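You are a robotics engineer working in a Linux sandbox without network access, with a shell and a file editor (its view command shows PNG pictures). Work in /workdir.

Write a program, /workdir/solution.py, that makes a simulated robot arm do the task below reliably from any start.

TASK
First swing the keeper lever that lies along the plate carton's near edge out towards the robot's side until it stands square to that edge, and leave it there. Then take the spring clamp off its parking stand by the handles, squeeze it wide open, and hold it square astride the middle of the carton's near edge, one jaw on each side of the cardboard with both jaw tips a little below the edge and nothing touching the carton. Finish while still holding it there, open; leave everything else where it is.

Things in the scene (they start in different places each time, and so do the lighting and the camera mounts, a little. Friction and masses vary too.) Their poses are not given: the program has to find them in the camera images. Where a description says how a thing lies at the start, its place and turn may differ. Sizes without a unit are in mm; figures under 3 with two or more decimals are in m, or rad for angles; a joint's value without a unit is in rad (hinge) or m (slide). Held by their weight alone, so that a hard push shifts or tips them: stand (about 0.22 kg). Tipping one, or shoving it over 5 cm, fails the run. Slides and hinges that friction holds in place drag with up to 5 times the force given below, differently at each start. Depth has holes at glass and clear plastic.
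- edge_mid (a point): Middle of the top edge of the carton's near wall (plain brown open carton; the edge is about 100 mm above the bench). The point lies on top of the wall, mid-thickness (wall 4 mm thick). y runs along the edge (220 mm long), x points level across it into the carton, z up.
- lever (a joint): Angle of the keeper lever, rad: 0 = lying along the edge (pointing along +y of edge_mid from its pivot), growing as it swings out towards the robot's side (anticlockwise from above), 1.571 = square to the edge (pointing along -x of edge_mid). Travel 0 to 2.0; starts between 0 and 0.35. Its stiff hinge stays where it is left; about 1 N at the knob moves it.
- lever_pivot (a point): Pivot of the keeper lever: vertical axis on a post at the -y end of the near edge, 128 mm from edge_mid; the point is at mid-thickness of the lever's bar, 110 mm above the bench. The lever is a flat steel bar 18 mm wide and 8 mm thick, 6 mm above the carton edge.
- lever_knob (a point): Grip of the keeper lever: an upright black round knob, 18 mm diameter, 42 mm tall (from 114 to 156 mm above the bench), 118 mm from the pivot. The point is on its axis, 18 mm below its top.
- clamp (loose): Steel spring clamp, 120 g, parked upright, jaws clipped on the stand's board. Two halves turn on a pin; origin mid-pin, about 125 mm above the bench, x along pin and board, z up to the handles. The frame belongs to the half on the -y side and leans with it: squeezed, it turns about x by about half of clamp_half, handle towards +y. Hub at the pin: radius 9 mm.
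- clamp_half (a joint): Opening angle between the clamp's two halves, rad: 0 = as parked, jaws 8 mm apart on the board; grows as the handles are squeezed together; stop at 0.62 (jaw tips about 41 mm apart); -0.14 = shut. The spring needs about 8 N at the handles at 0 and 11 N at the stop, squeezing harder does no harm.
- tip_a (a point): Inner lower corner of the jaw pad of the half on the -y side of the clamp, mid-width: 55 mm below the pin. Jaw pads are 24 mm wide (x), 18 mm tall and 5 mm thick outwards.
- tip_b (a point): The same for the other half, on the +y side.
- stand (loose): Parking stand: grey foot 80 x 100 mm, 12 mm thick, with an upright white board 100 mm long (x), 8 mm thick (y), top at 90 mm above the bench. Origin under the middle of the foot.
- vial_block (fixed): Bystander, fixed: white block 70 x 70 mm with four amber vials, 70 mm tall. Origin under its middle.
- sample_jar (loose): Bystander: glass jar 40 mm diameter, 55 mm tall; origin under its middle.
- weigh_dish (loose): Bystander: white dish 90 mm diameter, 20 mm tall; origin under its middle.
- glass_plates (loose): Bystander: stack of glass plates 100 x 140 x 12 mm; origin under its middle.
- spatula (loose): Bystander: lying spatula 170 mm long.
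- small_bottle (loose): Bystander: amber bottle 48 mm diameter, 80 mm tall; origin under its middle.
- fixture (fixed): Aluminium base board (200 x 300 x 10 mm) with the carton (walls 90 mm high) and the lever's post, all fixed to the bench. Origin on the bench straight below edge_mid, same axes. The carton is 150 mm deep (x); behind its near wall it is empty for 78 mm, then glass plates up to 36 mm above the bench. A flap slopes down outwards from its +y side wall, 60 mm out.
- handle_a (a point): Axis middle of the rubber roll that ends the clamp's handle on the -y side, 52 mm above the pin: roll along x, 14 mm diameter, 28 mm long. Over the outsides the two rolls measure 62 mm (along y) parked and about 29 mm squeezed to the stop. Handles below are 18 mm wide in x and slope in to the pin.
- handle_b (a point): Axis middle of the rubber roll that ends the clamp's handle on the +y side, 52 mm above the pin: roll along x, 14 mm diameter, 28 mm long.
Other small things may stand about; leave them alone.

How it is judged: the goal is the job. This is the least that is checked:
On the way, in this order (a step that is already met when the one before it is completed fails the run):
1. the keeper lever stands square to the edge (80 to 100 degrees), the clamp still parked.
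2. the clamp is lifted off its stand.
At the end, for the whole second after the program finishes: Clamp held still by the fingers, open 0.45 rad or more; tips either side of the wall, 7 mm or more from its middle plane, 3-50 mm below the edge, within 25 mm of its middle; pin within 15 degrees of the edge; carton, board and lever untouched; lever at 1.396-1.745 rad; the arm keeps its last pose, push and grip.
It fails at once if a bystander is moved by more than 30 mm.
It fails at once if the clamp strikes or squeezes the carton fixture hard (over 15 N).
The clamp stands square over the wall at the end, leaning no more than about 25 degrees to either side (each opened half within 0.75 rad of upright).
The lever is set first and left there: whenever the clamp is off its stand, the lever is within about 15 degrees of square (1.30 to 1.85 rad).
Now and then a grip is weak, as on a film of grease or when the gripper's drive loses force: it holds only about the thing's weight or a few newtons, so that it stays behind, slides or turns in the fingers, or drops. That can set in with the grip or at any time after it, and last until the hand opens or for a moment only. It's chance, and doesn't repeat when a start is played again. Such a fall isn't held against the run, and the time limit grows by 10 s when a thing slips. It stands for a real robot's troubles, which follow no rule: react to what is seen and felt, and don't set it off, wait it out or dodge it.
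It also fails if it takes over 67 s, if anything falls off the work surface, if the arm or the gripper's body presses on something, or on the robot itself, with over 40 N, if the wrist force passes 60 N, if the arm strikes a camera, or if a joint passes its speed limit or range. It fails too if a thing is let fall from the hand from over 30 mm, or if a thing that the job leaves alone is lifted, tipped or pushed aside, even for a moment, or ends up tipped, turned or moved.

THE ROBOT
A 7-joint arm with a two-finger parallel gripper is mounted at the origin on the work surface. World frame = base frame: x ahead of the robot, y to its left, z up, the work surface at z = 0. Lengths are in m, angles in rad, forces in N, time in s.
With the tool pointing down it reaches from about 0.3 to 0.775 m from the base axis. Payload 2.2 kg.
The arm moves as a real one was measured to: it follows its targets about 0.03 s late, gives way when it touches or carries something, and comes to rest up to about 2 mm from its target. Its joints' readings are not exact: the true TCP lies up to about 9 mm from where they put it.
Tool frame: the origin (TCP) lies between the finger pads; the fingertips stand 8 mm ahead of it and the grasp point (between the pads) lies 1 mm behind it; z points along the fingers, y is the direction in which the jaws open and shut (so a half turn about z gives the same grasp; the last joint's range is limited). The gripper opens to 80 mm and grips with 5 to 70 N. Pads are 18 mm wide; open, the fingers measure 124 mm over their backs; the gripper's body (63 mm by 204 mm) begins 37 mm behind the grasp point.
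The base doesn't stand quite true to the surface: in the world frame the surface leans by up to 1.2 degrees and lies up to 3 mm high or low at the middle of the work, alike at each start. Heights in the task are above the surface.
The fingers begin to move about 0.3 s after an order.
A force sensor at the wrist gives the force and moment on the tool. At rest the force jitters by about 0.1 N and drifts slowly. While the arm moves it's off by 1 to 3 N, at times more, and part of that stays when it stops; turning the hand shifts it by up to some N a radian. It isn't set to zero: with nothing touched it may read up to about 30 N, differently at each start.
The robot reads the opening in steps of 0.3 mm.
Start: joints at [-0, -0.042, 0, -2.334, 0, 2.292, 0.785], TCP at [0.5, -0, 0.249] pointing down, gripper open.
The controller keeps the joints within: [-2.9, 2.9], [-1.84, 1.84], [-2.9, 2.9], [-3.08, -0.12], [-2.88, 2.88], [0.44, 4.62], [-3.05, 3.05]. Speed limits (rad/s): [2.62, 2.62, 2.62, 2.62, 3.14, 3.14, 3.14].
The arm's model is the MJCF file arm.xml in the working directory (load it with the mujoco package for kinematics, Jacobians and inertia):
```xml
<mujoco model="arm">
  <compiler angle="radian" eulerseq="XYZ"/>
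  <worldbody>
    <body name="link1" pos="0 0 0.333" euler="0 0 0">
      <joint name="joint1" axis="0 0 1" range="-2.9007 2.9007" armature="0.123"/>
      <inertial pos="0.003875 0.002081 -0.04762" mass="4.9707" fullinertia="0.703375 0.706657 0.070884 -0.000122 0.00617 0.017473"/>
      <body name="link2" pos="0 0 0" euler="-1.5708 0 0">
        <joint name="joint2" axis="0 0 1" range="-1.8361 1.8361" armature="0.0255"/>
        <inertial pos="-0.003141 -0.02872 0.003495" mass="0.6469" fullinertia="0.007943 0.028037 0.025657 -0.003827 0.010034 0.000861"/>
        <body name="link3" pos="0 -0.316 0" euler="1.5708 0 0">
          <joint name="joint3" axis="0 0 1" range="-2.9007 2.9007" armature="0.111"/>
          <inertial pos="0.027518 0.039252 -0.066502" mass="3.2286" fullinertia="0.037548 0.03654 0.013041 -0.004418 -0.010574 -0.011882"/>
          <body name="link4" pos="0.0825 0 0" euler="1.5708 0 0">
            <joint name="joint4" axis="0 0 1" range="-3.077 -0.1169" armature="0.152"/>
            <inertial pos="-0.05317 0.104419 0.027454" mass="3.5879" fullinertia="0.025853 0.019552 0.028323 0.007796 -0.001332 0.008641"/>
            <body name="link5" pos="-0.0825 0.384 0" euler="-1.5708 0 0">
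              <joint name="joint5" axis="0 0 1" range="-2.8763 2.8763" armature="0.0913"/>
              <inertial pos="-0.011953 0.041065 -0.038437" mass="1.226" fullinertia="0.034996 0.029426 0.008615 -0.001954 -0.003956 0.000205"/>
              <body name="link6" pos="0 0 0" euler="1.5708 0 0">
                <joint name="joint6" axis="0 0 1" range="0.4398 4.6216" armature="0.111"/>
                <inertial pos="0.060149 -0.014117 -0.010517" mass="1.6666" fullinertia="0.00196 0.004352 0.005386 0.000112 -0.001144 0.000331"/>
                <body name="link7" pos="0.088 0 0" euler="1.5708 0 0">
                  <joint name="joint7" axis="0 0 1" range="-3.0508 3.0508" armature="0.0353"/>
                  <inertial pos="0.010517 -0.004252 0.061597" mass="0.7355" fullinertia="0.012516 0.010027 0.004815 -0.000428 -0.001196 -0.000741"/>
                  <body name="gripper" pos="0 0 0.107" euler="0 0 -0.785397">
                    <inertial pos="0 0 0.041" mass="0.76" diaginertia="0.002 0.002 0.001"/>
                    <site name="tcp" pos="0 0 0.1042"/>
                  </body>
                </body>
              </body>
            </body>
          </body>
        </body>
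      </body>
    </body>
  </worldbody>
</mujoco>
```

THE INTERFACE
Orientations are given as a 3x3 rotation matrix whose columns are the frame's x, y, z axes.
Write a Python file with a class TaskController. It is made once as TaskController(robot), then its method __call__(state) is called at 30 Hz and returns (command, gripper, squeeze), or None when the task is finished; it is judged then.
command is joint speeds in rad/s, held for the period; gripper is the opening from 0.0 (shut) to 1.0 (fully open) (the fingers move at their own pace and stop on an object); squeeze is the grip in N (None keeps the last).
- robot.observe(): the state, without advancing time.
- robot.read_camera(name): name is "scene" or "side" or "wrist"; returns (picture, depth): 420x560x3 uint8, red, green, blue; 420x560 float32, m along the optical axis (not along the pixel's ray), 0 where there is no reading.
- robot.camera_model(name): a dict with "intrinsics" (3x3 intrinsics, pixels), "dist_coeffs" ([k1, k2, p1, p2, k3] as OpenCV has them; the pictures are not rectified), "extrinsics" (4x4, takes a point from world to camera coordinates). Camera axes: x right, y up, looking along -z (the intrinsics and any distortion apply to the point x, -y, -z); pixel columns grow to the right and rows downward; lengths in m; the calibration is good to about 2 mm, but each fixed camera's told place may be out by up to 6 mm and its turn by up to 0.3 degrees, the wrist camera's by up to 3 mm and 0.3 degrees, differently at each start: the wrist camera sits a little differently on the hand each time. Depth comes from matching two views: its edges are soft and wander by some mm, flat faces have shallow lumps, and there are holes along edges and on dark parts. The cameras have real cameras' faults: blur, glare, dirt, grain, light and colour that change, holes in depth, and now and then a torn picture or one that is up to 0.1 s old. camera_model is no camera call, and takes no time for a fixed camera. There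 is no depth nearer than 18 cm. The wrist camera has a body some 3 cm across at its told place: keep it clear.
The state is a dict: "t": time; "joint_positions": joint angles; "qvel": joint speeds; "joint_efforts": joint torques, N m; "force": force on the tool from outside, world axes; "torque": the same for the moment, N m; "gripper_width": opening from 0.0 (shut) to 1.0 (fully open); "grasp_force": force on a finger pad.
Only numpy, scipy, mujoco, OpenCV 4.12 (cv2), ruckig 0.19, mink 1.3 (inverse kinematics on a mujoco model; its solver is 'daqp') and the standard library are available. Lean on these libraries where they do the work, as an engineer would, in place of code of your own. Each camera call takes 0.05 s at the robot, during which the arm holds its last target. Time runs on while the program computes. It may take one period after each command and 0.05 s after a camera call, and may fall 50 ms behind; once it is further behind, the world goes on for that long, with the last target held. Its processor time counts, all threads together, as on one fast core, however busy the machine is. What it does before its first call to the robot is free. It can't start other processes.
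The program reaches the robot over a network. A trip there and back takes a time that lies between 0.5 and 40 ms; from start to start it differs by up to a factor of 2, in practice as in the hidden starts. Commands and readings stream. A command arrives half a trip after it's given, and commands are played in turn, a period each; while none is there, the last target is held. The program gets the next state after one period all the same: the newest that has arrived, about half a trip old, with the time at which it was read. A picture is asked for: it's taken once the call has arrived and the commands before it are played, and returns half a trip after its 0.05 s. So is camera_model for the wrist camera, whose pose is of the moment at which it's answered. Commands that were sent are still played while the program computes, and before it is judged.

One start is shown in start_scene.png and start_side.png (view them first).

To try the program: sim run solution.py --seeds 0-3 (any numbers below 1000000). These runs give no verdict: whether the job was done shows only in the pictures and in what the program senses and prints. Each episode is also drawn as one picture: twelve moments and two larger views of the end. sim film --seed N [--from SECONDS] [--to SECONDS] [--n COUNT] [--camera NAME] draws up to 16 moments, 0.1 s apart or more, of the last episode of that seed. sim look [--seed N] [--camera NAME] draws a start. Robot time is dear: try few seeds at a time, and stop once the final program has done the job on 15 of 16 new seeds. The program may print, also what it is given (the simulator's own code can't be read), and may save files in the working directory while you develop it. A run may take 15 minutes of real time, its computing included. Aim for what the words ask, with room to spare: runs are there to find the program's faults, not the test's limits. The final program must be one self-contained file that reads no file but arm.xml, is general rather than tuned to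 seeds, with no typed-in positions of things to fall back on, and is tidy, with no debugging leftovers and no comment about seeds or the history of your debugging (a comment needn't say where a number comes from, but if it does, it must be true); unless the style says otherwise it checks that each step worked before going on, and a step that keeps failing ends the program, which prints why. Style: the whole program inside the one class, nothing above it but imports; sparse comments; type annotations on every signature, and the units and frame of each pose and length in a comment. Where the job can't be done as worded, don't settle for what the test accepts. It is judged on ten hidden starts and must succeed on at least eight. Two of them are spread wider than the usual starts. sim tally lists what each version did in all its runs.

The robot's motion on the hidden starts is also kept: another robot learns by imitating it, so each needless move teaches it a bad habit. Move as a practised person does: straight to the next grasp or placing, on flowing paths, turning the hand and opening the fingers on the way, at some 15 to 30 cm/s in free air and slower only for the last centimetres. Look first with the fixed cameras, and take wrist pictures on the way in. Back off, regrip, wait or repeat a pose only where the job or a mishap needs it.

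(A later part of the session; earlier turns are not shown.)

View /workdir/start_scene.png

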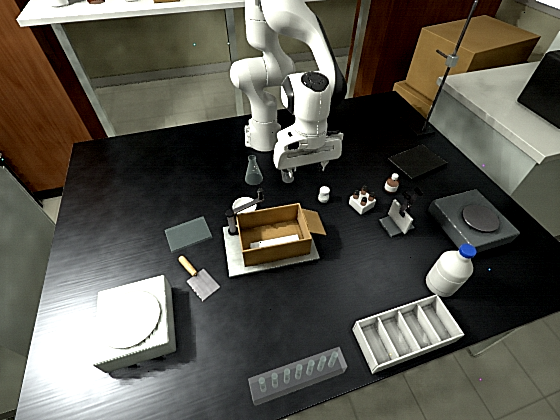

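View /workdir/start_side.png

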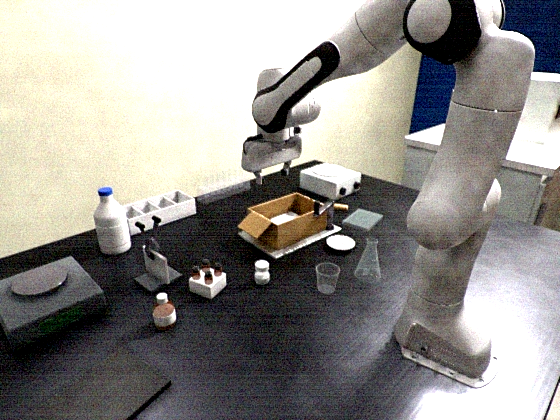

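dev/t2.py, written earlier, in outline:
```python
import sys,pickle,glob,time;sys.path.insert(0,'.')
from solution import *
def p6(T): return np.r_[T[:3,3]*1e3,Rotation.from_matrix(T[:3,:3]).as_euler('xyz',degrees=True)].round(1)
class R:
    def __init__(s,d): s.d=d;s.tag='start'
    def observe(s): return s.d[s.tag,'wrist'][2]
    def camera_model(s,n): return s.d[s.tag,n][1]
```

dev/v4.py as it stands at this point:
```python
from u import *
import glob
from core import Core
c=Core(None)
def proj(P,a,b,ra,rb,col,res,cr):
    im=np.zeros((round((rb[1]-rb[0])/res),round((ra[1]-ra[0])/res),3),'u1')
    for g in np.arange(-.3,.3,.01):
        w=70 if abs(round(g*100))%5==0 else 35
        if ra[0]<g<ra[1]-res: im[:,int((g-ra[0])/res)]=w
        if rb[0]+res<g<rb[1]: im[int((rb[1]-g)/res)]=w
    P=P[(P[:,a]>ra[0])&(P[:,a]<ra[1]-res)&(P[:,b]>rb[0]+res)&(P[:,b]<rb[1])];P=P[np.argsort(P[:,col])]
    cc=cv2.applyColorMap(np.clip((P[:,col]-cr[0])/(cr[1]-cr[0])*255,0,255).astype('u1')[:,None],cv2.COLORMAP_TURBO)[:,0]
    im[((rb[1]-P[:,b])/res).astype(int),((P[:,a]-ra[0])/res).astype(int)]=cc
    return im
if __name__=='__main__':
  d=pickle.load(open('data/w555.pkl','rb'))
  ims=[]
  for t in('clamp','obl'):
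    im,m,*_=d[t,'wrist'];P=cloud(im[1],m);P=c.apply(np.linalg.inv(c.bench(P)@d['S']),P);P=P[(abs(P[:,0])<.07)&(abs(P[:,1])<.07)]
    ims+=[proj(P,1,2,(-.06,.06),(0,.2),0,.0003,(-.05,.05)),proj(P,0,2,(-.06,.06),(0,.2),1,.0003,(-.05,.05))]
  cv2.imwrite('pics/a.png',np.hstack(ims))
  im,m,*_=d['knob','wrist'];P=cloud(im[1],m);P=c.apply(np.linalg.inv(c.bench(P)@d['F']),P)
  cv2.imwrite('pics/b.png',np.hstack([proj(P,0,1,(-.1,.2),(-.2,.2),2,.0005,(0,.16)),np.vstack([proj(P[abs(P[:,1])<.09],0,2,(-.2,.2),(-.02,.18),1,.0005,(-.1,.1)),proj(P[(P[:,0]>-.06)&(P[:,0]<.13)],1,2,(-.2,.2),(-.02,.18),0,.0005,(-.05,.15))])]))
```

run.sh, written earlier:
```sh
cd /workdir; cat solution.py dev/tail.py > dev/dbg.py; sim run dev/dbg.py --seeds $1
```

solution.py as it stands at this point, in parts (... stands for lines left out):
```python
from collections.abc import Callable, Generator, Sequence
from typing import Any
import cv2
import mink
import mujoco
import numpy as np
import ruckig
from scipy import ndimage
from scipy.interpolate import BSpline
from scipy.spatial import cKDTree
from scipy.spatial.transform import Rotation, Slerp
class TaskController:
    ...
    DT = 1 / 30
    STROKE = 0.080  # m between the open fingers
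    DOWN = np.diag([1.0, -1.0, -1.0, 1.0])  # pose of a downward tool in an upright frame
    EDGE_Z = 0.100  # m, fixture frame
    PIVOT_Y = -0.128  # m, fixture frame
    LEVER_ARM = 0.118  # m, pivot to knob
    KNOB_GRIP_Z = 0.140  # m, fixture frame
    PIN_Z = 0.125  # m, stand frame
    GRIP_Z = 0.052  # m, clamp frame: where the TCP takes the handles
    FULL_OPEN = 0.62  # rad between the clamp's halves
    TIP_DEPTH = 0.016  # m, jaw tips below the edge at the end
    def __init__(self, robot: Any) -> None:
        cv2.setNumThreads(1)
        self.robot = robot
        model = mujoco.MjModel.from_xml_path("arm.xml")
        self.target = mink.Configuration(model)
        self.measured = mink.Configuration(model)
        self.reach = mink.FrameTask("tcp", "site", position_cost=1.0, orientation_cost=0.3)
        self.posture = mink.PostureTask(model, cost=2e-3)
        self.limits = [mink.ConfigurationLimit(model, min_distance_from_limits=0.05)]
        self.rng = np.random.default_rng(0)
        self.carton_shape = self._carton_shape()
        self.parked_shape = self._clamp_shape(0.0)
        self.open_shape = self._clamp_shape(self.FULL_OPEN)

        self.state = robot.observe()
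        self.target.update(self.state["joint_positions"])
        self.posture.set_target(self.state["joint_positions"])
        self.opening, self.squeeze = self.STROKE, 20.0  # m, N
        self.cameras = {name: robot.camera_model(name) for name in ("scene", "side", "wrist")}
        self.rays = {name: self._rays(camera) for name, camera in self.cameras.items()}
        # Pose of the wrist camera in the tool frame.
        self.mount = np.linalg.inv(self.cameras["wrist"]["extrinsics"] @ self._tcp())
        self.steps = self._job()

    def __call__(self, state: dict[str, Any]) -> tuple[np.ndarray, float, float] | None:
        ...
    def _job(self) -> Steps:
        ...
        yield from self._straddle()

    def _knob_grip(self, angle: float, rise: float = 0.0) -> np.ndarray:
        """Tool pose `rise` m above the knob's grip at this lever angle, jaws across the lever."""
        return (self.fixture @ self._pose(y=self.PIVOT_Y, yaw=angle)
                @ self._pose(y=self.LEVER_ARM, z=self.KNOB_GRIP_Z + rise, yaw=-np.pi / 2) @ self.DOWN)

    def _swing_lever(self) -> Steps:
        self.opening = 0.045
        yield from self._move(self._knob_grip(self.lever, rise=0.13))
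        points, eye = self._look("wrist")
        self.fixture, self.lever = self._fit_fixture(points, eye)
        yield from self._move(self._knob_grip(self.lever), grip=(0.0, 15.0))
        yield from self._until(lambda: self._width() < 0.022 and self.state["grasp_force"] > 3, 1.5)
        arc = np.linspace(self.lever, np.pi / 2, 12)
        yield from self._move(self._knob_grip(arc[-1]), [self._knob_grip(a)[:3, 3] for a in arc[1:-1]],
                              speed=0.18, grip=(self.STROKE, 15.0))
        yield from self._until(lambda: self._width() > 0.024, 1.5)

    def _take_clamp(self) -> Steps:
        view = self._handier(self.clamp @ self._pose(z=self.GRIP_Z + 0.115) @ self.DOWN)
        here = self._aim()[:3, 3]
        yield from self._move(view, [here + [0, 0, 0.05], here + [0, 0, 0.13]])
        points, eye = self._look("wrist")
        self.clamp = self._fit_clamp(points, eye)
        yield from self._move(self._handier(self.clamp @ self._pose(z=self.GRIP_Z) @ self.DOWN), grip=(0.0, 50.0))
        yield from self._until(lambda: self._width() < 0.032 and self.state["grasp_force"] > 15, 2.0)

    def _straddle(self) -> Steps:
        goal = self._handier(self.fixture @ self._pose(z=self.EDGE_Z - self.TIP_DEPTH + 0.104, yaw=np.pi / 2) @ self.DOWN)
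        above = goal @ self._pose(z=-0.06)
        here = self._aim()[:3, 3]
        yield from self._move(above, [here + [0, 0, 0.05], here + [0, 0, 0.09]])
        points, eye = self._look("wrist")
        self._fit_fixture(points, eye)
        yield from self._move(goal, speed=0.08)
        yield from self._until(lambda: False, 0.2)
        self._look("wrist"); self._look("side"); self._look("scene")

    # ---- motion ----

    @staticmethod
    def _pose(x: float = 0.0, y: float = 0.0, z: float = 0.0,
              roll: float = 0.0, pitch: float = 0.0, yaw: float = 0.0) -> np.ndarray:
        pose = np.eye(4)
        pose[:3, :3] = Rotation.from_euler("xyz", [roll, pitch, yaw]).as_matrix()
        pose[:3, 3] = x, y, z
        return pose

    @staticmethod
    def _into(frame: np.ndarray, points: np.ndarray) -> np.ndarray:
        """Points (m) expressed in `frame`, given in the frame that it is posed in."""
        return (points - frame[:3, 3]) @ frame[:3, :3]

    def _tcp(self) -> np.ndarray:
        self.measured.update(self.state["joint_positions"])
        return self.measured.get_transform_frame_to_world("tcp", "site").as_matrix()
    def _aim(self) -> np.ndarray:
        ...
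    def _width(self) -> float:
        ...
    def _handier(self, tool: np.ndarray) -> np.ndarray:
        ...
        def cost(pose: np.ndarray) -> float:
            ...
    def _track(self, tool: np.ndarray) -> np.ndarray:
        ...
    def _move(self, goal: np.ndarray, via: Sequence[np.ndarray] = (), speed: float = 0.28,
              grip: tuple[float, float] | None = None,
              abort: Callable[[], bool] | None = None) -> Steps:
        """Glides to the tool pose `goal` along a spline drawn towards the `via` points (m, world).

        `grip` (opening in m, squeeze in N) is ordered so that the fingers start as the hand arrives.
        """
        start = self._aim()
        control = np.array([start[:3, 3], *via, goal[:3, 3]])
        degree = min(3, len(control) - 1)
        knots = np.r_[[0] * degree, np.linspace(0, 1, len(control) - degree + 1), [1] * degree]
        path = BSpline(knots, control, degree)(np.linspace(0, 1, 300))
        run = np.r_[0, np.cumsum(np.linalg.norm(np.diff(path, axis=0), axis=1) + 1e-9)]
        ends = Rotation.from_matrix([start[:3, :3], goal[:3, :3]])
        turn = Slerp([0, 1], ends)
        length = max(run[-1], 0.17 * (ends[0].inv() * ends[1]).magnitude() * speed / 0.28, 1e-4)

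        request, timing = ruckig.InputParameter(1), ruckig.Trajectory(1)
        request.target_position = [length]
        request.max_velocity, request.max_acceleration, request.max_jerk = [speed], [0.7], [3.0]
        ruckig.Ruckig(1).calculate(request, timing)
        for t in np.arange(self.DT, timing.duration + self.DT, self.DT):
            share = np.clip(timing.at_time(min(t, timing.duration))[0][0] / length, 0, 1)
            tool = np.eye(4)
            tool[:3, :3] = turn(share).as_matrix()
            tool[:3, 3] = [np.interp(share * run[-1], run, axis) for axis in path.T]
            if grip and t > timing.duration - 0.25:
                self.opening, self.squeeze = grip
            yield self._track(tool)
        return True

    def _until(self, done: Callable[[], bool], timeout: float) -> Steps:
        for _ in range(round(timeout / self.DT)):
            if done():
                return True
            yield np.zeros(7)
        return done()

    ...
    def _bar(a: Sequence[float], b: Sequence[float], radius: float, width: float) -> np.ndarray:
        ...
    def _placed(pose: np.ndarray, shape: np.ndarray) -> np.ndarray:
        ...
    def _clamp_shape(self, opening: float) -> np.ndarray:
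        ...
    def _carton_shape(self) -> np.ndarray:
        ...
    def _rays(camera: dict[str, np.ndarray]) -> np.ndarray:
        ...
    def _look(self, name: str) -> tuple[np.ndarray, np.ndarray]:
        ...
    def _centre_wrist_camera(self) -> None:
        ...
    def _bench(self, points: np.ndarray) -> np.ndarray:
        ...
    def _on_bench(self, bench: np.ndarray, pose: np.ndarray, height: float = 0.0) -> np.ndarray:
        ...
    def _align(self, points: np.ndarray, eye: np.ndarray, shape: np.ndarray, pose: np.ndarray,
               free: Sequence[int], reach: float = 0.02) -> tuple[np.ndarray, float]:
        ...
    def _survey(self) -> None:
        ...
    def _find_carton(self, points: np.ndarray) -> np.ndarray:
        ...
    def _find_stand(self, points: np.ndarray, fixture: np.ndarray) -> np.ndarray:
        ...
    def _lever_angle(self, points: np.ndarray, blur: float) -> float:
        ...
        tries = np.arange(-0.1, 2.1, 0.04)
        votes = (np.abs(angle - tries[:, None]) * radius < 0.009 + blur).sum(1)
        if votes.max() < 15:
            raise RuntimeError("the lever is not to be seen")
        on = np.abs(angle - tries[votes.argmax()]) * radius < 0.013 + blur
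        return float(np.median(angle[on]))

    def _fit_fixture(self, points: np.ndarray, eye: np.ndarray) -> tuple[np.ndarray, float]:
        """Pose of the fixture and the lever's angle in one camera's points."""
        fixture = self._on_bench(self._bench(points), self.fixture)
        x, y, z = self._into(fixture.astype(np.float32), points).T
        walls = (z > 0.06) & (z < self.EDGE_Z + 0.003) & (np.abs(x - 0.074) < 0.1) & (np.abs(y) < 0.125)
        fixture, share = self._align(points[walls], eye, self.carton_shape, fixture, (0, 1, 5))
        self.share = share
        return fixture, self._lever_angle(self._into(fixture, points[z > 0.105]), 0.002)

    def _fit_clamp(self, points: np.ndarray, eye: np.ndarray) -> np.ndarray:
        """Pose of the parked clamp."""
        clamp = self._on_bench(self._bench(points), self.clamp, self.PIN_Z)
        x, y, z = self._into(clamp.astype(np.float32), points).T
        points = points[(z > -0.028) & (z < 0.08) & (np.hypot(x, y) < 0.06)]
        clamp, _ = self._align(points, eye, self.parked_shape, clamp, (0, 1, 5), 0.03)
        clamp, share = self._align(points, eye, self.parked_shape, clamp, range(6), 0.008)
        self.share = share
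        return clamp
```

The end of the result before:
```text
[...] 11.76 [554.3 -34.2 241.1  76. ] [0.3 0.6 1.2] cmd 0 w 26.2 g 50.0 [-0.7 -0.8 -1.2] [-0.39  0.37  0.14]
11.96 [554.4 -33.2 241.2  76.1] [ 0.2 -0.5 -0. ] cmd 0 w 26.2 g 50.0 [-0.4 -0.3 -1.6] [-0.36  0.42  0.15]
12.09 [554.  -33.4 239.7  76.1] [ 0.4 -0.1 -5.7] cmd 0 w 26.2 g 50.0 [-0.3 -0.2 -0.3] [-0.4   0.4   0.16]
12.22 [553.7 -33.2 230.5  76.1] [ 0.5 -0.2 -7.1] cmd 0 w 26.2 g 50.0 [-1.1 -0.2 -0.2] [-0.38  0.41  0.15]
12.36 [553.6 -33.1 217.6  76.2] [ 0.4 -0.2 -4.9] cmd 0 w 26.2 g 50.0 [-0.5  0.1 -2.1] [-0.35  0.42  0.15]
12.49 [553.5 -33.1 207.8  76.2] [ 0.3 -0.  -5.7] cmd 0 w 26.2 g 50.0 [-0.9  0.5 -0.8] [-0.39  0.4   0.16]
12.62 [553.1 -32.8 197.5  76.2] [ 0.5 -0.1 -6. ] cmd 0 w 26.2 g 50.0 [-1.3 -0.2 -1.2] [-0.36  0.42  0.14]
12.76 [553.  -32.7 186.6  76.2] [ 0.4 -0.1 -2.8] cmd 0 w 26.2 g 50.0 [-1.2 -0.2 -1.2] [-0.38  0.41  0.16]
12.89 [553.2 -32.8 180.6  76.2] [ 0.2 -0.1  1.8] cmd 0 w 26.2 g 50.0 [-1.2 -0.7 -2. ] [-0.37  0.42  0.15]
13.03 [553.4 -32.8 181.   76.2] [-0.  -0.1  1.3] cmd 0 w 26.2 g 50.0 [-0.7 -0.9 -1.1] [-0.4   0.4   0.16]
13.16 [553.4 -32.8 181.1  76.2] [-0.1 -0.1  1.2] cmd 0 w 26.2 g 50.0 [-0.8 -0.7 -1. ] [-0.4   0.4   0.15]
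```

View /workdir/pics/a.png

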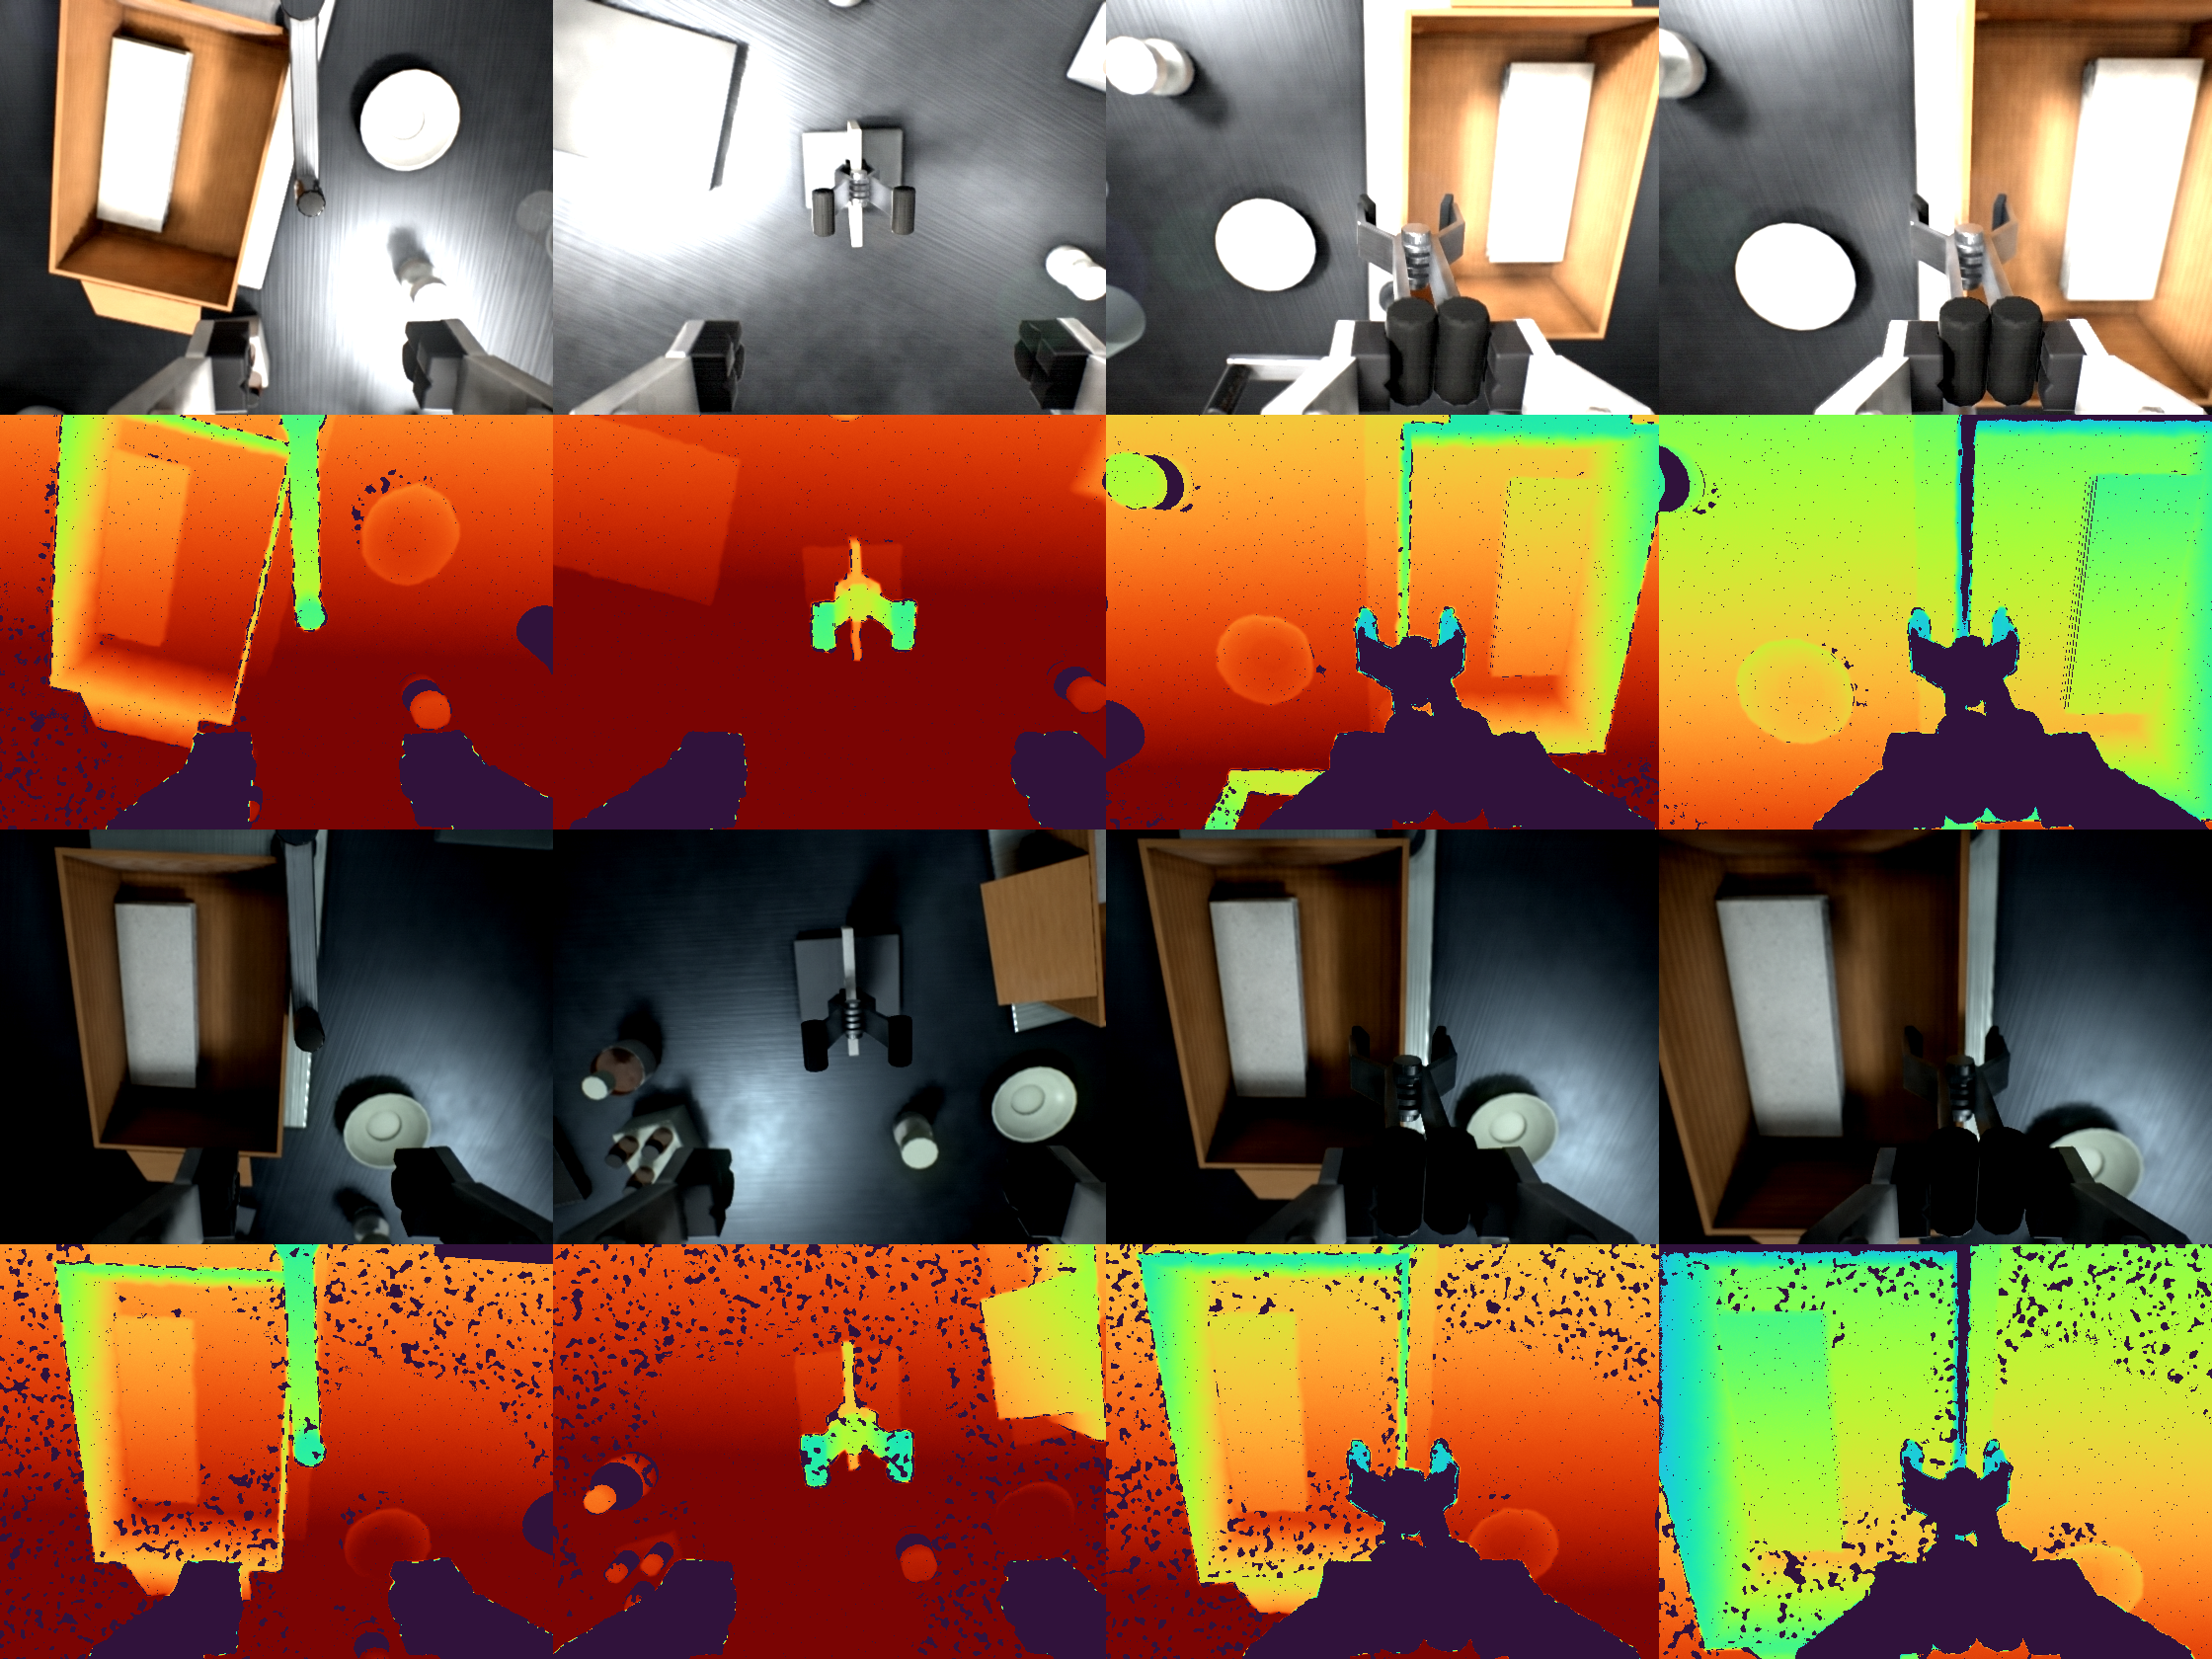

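```bash
cd /workdir; cat > dev/t3.py <<'E'
from t2 import *
from v4 import proj
class RR:
    def __init__(s,d): s.d=d;s.cur=None;s.i=0
    def observe(s): return s.cur[2] if s.cur else s.d['log'][0][0]
    def camera_model(s,n): return s.d['cams'][n]
    def read_camera(s,n): s.cur=s.d['shots'][s.i];s.i+=1;assert s.cur[0]==n,(s.cur[0],n);return s.cur[1]
def load(n):
    r=RR(pickle.load(open(f'data/r{n}.pkl','rb')));c=TaskController(r);c._survey();return r,c
if __name__=='__main__':
  ims=[]
  for n in sys.argv[1:]:
    r,c=load(n)
    for r.i in (5,6):
        P,e=c._look('wrist');T=c._tcp();C=T@c.DOWN@c._pose(z=-.055);L=c._into(C,P);k=(abs(L[:,0])<.04)&(abs(L[:,1])<.04)&(L[:,2]>-.065)&(abs(L[:,1])>.008)
        for fr in((0,1,2),range(6)):
            C2,s=c._align(P[k],e,c.open_shape,C,fr,.012);print(n,k.sum(),p6(np.linalg.inv(T@c.DOWN)@C2),p6(np.linalg.inv(T@c.DOWN)@C2@c._pose(z=-.051))[:3],s)
        L=np.vstack([L[k]]);S=c.open_shape[:,:3]
        ims.append(np.hstack([np.maximum(proj(L,a,2,(-.04,.04),(-.07,.0),1-a,.0002,(-.03,.03)),proj(S,a,2,(-.04,.04),(-.07,.0),1-a,.0002,(-.3,.3))//3) for a in(0,1)]))
    r.i=8;F,l=c._fit_fixture(*c._look('scene'));print(l,c.share)
  cv2.imwrite('pics/a.png',np.vstack([np.hstack(ims[:2]),np.hstack(ims[2:])]))
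E
python dev/t3.py 542_299 811_485
```

View /workdir/pics/a.png

```text
542_299 506 [  2.    2.6 -57.2   0.    0.   -0. ] [   2.     2.6 -108.2] 0.9525691699604744
542_299 506 [  0.1   1.4 -57.5   1.7  -3.   -0.9] [   2.8    2.9 -108.4] 0.958498023715415
542_299 599 [  1.9   2.6 -57.2  -0.    0.    0. ] [   1.9    2.6 -108.2] 0.9499165275459098
542_299 599 [ -2.9   1.3 -58.3   1.6  -7.5   0.1] [   3.7    2.7 -108.8] 0.9532554257095158
1.5352007211649972 0.7011686143572621
811_485 521 [  0.6   3.6 -57.1  -0.    0.   -0. ] [   0.6    3.6 -108.1] 0.9596928982725528
811_485 521 [ -0.7   2.3 -57.5   1.9  -2.   -0.7] [   1.2    3.9 -108.4] 0.9577735124760077
811_485 487 [  0.8   3.7 -57.1   0.    0.    0. ] [   0.8    3.7 -108.1] 0.9794661190965093
811_485 487 [ -0.6   2.7 -57.5   1.6  -2.2  -0.5] [   1.4    4.1 -108.5] 0.9815195071868583
1.5847460511575238 0.701780415430267
```

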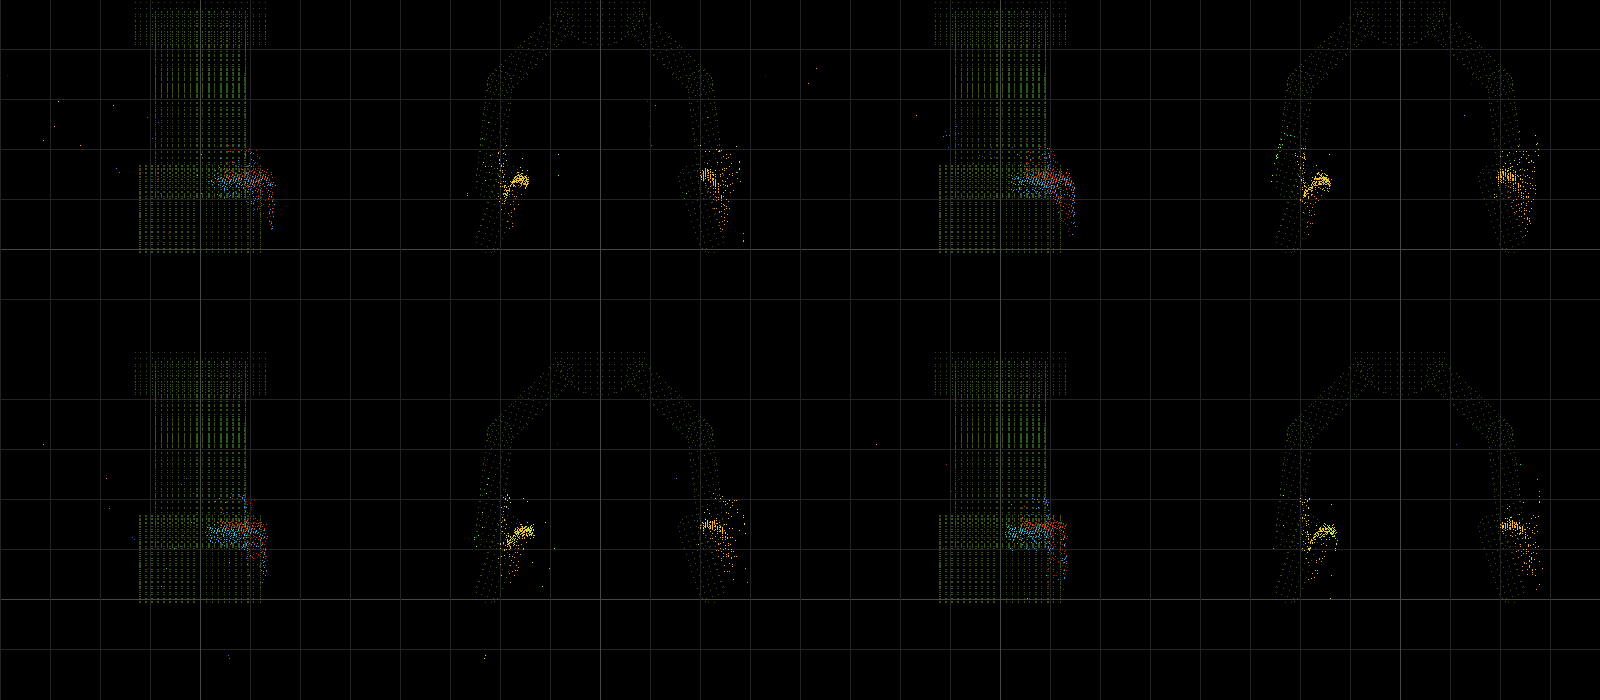

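```bash
cd /workdir; cat > dev/ed1.py <<'E'
s=open('solution.py').read()
a=s.index("    def _swing_lever");b=s.index("    # ---- motion ----")
s=s[:a]+'''    def _swing_lever(self) -> Steps:
        self.opening = 0.045
        yield from self._move(self._knob_grip(self.lever, rise=0.13))
        points, eye = self._look("wrist")
        self.fixture = self._fit_fixture(points, eye)
        self.lever = self._fit_lever(points, self.fixture)
        yield from self._move(self._knob_grip(self.lever), grip=(0.0, 15.0), gentle=True)
        yield from self._until(lambda: self._width() < 0.022 and self.state["grasp_force"] > 3, 1.5)
        arc = np.linspace(self.lever, np.pi / 2 + 0.015, 12)
        yield from self._move(self._knob_grip(arc[-1]), [self._knob_grip(a)[:3, 3] for a in arc[1:-1]],
                              speed=0.18, grip=(self.STROKE, 15.0))
        yield from self._until(lambda: self._width() > 0.024, 1.5)

    def _take_clamp(self) -> Steps:
        view = self._handier(self.clamp @ self._pose(z=self.GRIP_Z + 0.115) @ self.DOWN)
        here = self._aim()[:3, 3]
        yield from self._move(view, [here + [0, 0, 0.05], here + [0, 0, 0.15]])
        scene, scene_eye = self._look("scene")
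        points, eye = self._look("wrist")
        self._fit_lever(scene, self._fit_fixture(scene, scene_eye))
        self.clamp = self._fit_clamp(points, eye)
        yield from self._move(self._handier(self.clamp @ self._pose(z=self.GRIP_Z) @ self.DOWN), grip=(0.0, 50.0), gentle=True)
        yield from self._until(lambda: self._width() < 0.032 and self.state["grasp_force"] > 15, 2.0)

    def _straddle(self) -> Steps:
        self.held = self.DOWN @ self._pose(z=-0.057)
        seat = self._pose(z=self.EDGE_Z - self.TIP_DEPTH + 0.051, yaw=np.pi / 2)
        goal = self._handier(self.fixture @ seat @ np.linalg.inv(self.held))
        above = goal @ self._pose(z=-0.065)
        here = self._aim()[:3, 3]
        lost = lambda: not 0.022 < self._width() < 0.033
        ok = yield from self._move(above, [here + [0, 0, 0.04], here + [0, 0, 0.11]], abort=lost)
        if ok:
            points, eye = self._look("wrist")
            self.fixture = self._fit_fixture(points, eye)
            self.held = self._fit_held(points, eye)
            goal = min((self.fixture @ seat @ self._pose(yaw=y) @ np.linalg.inv(self.held) for y in (0, np.pi)), key=lambda g: np.abs(g - goal).sum())
            ok = yield from self._move(goal, speed=0.10, abort=lost, gentle=True)
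        if not ok:
            print("LOST", self.state["t"])
            yield from self._until(lambda: False, 2.0)
            self._look("side"); self._look("scene")
        self._fit_held(*self._look("wrist"))

'''+s[b:]
s=s.replace('''              grip: tuple[float, float] | None = None,
''','''              gentle: bool = False, grip: tuple[float, float] | None = None,
''')
a=s.index("        run = np.r_[0, np.cumsum(np.linalg.norm(np.diff(path");b=s.index("    def _until")
s=s[:a]+'''        strides = np.diff(path, axis=0)
        step = np.linalg.norm(strides, axis=1) + 1e-9
        # Bends and a gentle ending count as longer than they are, and so are taken more slowly.
        bend = np.linalg.norm(np.gradient(strides / step[:, None], axis=0), axis=1) / step
        stretch = np.maximum(1.0, speed * np.sqrt(bend / 0.9))
        if gentle:
            stretch = np.maximum(stretch, speed / (0.06 + 3.0 * (step.sum() - np.cumsum(step))))
        run = np.r_[0, np.cumsum(step * ndimage.gaussian_filter1d(np.minimum(stretch, 5.0), 12))]
        ends = Rotation.from_matrix([start[:3, :3], goal[:3, :3]])
        turn = Slerp([0, 1], ends)
        length = max(run[-1], (ends[0].inv() * ends[1]).magnitude() * speed / 1.7)

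        request, timing = ruckig.InputParameter(1), ruckig.Trajectory(1)
        request.target_position = [length]
        request.max_velocity, request.max_acceleration, request.max_jerk = [speed], [0.8], [4.0]
        ruckig.Ruckig(1).calculate(request, timing)
        tool = np.eye(4)
        for t in np.arange(self.DT, timing.duration + self.DT, self.DT):
            if abort and abort():
                yield from self._brake()
                return False
            share = np.clip(timing.at_time(min(t, timing.duration))[0][0] / length, 0, 1)
            tool[:3, :3] = turn(share).as_matrix()
            tool[:3, 3] = [np.interp(share * run[-1], run, axis) for axis in path.T]
            if grip and t > timing.duration - 0.28:
                self.opening, self.squeeze = grip
            self.speeds = self._track(tool)
            yield self.speeds
        return True

    def _brake(self) -> Steps:
        for share in (0.75, 0.5, 0.25):
            self.target.update(self.target.q + share * self.speeds * self.DT)
            yield share * self.speeds
        self.speeds = np.zeros(7)

'''+s[b:]
s=s.replace('''        self.opening, self.squeeze = self.STROKE, 20.0  # m, N
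''','''        self.opening, self.squeeze = self.STROKE, 20.0  # m, N
        self.speeds = np.zeros(7)
''')
s=s.replace('''eye: np.ndarray) -> tuple[np.ndarray, float]:
        """Pose of the fixture and the lever's angle in one camera's points."""''','''eye: np.ndarray) -> np.ndarray:
        """Pose of the fixture in one camera's points."""''')
s=s.replace('''        self.share = share
        return fixture, self._lever_angle(self._into(fixture, points[z > 0.105]), 0.002)
''','''        return fixture

    def _fit_lever(self, points: np.ndarray, fixture: np.ndarray) -> float:
        return self._lever_angle(self._into(fixture, points[points[:, 2] > 0.08]), 0.002)
''')
s=s.replace('''        self.share = share
        return clamp
''','''        return clamp

    def _fit_held(self, points: np.ndarray, eye: np.ndarray) -> np.ndarray:
        tool = self._tcp()
        rolls = self._pose(z=0.057)
        x, y, z = self._into((tool @ self.held).astype(np.float32), points).T
        jaws = (np.abs(x) < 0.05) & (np.abs(y) < 0.04) & (np.abs(y) > 0.008) & (z > -0.07) & (z < 0)
        pose, share = self._align(points[jaws], eye, self._placed(np.linalg.inv(rolls), self.open_shape), tool @ self.held @ rolls, (2, 3, 4), 0.025)
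        return np.linalg.inv(tool) @ pose @ np.linalg.inv(rolls)
''')
open('solution.py','w').write(s)
E
python dev/ed1.py; sh dev/run.sh 10-21 | grep -v drawn
```

```text
seed 10: ran (13.42 s, 0.23 s of it while the program computed)
  peaks (forces smoothed over 0.04 s; joint_speed as a share of its limit): {'wrist_N': 5.71, 'joint_speed': 0.59}
  printed:
    1.99 _fit_fixture [576.0, -39.8, -8.7, 0.5, 1.3, -10.1] sh 0.91
    1.99 _fit_lever 0.181 sh 0.91
    7.34 _fit_fixture [585.7, -34.1, 1.9, 0.9, 0.6, -10.1] sh 0.70
    7.34 _fit_lever 1.59 sh 0.70
    7.34 _fit_clamp [477.5, 180.1, 121.3, -0.0, 1.9, -26.8] sh 0.91
    11.03 _fit_fixture [576.0, -39.3, -8.3, 0.4, 1.3, -10.0] sh 0.96
    11.03 _fit_held [0.2, -0.8, 58.0, -179.2, 0.2, 0.0] sh 0.97
    12.12 _fit_held [0.3, -0.9, 58.1, -179.1, 0.3, 0.0] sh 0.97
    saved 815_395 w=26.2
seed 11: ran (15.91 s, 0.23 s of it while the program computed)
  peaks (forces smoothed over 0.04 s; joint_speed as a share of its limit): {'wrist_N': 8.32, 'joint_speed': 0.57}
  printed:
    2.08 _fit_fixture [625.0, -200.8, -9.1, 0.5, 1.9, -13.7] sh 0.97
    2.08 _fit_lever 0.04 sh 0.97
    8.65 _fit_fixture [629.3, -205.4, -3.4, 0.7, 0.9, -13.2] sh 0.70
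    8.65 _fit_lever 1.566 sh 0.70
    8.65 _fit_clamp [377.3, 352.3, 127.2, 0.7, 0.8, 40.6] sh 0.92
    13.53 _fit_fixture [627.4, -200.6, -9.1, 0.6, 1.2, -13.6] sh 0.94
    13.53 _fit_held [0.6, -1.1, 58.5, -179.0, 0.6, 0.0] sh 0.97
    14.60 _fit_held [0.9, -1.1, 58.5, -178.9, 0.9, 0.0] sh 0.95
    saved 352_378 w=26.2
seed 12: ran (15.05 s, 0.23 s of it while the program computed)
  peaks (forces smoothed over 0.04 s; joint_speed as a share of its limit): {'wrist_N': 9.66, 'joint_speed': 0.56}
  printed:
    1.98 _fit_fixture [664.9, -143.9, -8.2, 0.6, 1.4, -9.5] sh 0.95
    1.98 _fit_lever 0.117 sh 0.95
    8.20 _fit_fixture [674.0, -141.0, -6.6, 0.8, 0.5, -9.2] sh 0.73
    8.20 _fit_lever 1.561 sh 0.73
    8.20 _fit_clamp [524.2, 326.6, 126.3, 0.9, 1.4, 34.9] sh 0.90
    12.68 _fit_fixture [665.5, -137.9, -7.8, 0.6, 1.6, -9.3] sh 1.00
    12.68 _fit_held [1.5, -1.2, 58.2, -178.8, 1.5, 0.0] sh 0.97
    13.74 _fit_held [1.5, -1.1, 57.9, -178.8, 1.5, 0.0] sh 0.96
    saved 295_604 w=26.2
seed 13: ran (14.1 s, 0.23 s of it while the program computed)
  peaks (forces smoothed over 0.04 s; joint_speed as a share of its limit): {'wrist_N': 10.93, 'joint_speed': 0.59}
  printed:
    1.97 _fit_fixture [568.3, -51.1, -5.9, 0.4, 1.6, -7.0] sh 0.96
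    1.97 _fit_lever 0.024 sh 0.96
    7.69 _fit_fixture [574.8, -47.7, -1.2, 0.8, 0.5, -7.0] sh 0.76
    7.69 _fit_lever 1.608 sh 0.76
    7.69 _fit_clamp [369.7, 259.7, 126.9, 0.7, 1.3, 24.9] sh 0.92
    11.73 _fit_fixture [570.2, -46.7, -5.7, 0.8, 1.3, -6.9] sh 0.99
    11.73 _fit_held [0.9, -1.1, 58.5, -178.9, 0.9, 0.0] sh 0.95
    12.80 _fit_held [0.8, -1.3, 58.5, -178.7, 0.8, 0.0] sh 0.98
    saved 498_323 w=26.2
seed 14: ran (14.62 s, 0.14 s of it while the program computed)
  peaks (forces smoothed over 0.04 s; joint_speed as a share of its limit): {'wrist_N': 6.28, 'joint_speed': 0.6}
  printed:
    1.65 _fit_fixture [514.2, -174.7, -7.2, 1.1, 1.1, 10.2] sh 0.93
    1.65 _fit_lever 0.219 sh 0.93
    7.92 _fit_fixture [520.1, -169.4, 0.1, 1.3, 0.3, 9.8] sh 0.71
    7.92 _fit_lever 1.621 sh 0.71
    7.92 _fit_clamp [624.2, 253.6, 123.1, 0.4, 1.5, 0.4] sh 0.91
    12.24 _fit_fixture [514.2, -175.1, -6.8, 1.0, 1.1, 10.2] sh 0.96
    12.24 _fit_held [0.3, -1.0, 58.0, -179.0, 0.3, 0.0] sh 0.95
    13.31 _fit_held [0.4, -1.1, 58.2, -178.9, 0.4, 0.0] sh 0.97
    saved 690_301 w=26.2
seed 15: ran (14.97 s, 0.26 s of it while the program computed)
  peaks (forces smoothed over 0.04 s; joint_speed as a share of its limit): {'wrist_N': 9.95, 'joint_speed': 0.6}
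  printed:
    2.04 _fit_fixture [542.0, -119.4, -4.0, 0.7, 1.5, -13.2] sh 0.95
    2.04 _fit_lever 0.186 sh 0.95
    8.07 _fit_fixture [549.0, -115.2, -2.8, 1.1, 0.8, -13.3] sh 0.76
    8.07 _fit_lever 1.61 sh 0.76
    8.07 _fit_clamp [308.1, 329.8, 130.4, 0.0, 2.5, -11.5] sh 0.90
    12.59 _fit_fixture [541.6, -115.4, -3.8, 0.3, 1.6, -13.1] sh 0.99
    12.59 _fit_held [1.7, -0.9, 58.7, -179.1, 1.7, 0.0] sh 0.97
    13.66 _fit_held [1.6, -0.9, 58.6, -179.1, 1.6, 0.0] sh 0.98
    saved 835_417 w=26.2
seed 16: ran (14.31 s, 0.29 s of it while the program computed)
  peaks (forces smoothed over 0.04 s; joint_speed as a share of its limit): {'wrist_N': 8.94, 'joint_speed': 0.6}
  printed:
    1.93 _fit_fixture [520.6, -172.9, -5.6, 0.8, 1.6, -4.6] sh 0.95
    1.93 _fit_lever 0.211 sh 0.95
    7.89 _fit_fixture [528.4, -166.1, -9.9, 1.1, 0.7, -4.9] sh 0.76
    7.89 _fit_lever 1.607 sh 0.76
    7.89 _fit_clamp [607.2, 191.2, 124.1, -0.2, 2.0, -21.0] sh 0.94
    11.93 _fit_fixture [520.6, -173.7, -5.2, 0.8, 1.6, -4.4] sh 0.95
    11.93 _fit_held [0.9, -1.9, 58.7, -178.1, 0.9, 0.0] sh 0.95
    13.00 _fit_held [0.9, -2.0, 58.7, -178.0, 0.9, 0.0] sh 0.95
    saved 705_351 w=26.2
seed 17: ran (14.2 s, 0.22 s of it while the program computed)
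  peaks (forces smoothed over 0.04 s; joint_speed as a share of its limit): {'wrist_N': 13.28, 'joint_speed': 0.59}
  printed:
    1.94 _fit_fixture [522.5, -194.6, -5.9, 0.8, 1.6, -4.1] sh 0.96
    1.94 _fit_lever 0.066 sh 0.96
    7.91 _fit_fixture [534.4, -191.3, -1.9, 0.9, 0.5, -4.5] sh 0.72
    7.91 _fit_lever 1.631 sh 0.72
    7.91 _fit_clamp [610.9, 128.0, 123.0, 0.1, 2.1, -9.8] sh 0.89
    11.82 _fit_fixture [522.5, -195.0, -5.7, 0.8, 1.6, -4.1] sh 0.96
    11.82 _fit_held [1.0, -1.5, 58.6, -178.5, 1.0, 0.0] sh 0.95
    12.89 _fit_held [1.0, -1.6, 58.5, -178.4, 1.0, 0.0] sh 0.97
    saved 631_349 w=26.2
seed 18: ran (12.71 s, 0.22 s of it while the program computed)
  peaks (forces smoothed over 0.04 s; joint_speed as a share of its limit): {'wrist_N': 5.15, 'joint_speed': 0.57}
  printed:
    1.82 _fit_fixture [633.2, -54.0, -5.4, 0.4, 1.5, -12.2] sh 0.89
    1.82 _fit_lever 0.333 sh 0.89
    6.82 _fit_fixture [643.2, -47.9, -6.8, 0.9, 0.6, -12.3] sh 0.78
    6.82 _fit_lever 1.591 sh 0.78
    6.82 _fit_clamp [506.5, 124.6, 124.1, -0.2, 2.2, -25.5] sh 0.89
    10.33 _fit_fixture [633.6, -53.8, -5.0, 0.4, 1.5, -12.3] sh 0.96
    10.33 _fit_held [0.8, -1.4, 58.2, -178.6, 0.8, 0.0] sh 0.96
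    11.40 _fit_held [1.0, -1.2, 58.3, -178.8, 1.0, 0.0] sh 0.97
    saved 441_449 w=26.2
seed 19: ran (13.42 s, 0.07 s of it while the program computed)
  peaks (forces smoothed over 0.04 s; joint_speed as a share of its limit): {'wrist_N': 8.22, 'joint_speed': 0.56}
  printed:
    1.93 _fit_fixture [651.0, -65.6, -7.4, 0.2, 1.5, -13.0] sh 0.92
    1.93 _fit_lever 0.097 sh 0.92
    7.42 _fit_fixture [655.6, -60.4, 3.2, 0.7, 1.0, -12.9] sh 0.74
    7.42 _fit_lever 1.622 sh 0.74
    7.42 _fit_clamp [637.2, 186.5, 121.7, -0.6, 2.4, -37.1] sh 0.90
    11.05 _fit_fixture [651.1, -65.6, -7.2, 0.2, 1.5, -12.9] sh 0.96
    11.05 _fit_held [1.0, -1.7, 58.3, -178.3, 1.0, 0.0] sh 0.96
    12.12 _fit_held [1.0, -2.0, 58.4, -178.0, 1.0, 0.0] sh 0.97
    saved 542_295 w=26.2
seed 20: ran (13.58 s, 0.17 s of it while the program computed)
  peaks (forces smoothed over 0.04 s; joint_speed as a share of its limit): {'wrist_N': 8.17, 'joint_speed': 0.6}
  printed:
    1.82 _fit_fixture [579.2, -28.7, -4.0, 0.9, 1.3, 0.5] sh 0.97
    1.82 _fit_lever 0.131 sh 0.97
    7.49 _fit_fixture [588.3, -28.8, -1.3, 0.9, 0.4, 0.4] sh 0.70
    7.49 _fit_lever 1.625 sh 0.70
    7.49 _fit_clamp [653.7, 233.1, 123.6, 0.4, 1.3, -4.6] sh 0.88
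    11.21 _fit_fixture [579.3, -28.3, -3.9, 0.9, 1.3, 0.4] sh 0.96
    11.21 _fit_held [0.2, -1.0, 58.3, -179.0, 0.2, 0.0] sh 0.96
    12.28 _fit_held [0.2, -1.0, 58.3, -179.0, 0.2, 0.0] sh 0.98
    saved 923_404 w=26.2
seed 21: ran (15.62 s, 0.25 s of it while the program computed)
  peaks (forces smoothed over 0.04 s; joint_speed as a share of its limit): {'wrist_N': 11.46, 'joint_speed': 0.6}
  printed:
    1.93 _fit_fixture [503.2, -201.6, -7.6, 0.5, 1.7, -11.8] sh 0.92
    1.93 _fit_lever 0.212 sh 0.92
    8.46 _fit_fixture [511.8, -198.9, 2.5, 1.0, 0.8, -12.3] sh 0.71
    8.46 _fit_lever 1.612 sh 0.71
    8.46 _fit_clamp [452.8, 367.1, 127.4, 0.3, 0.7, 39.9] sh 0.96
    13.25 _fit_fixture [505.0, -195.7, -7.0, 0.7, 1.4, -11.8] sh 1.00
    13.25 _fit_held [1.5, -2.3, 58.4, -177.7, 1.4, 0.0] sh 0.94
    14.31 _fit_held [1.4, -2.6, 58.3, -177.5, 1.4, 0.0] sh 0.95
    saved 987_351 w=26.2
12 run
```

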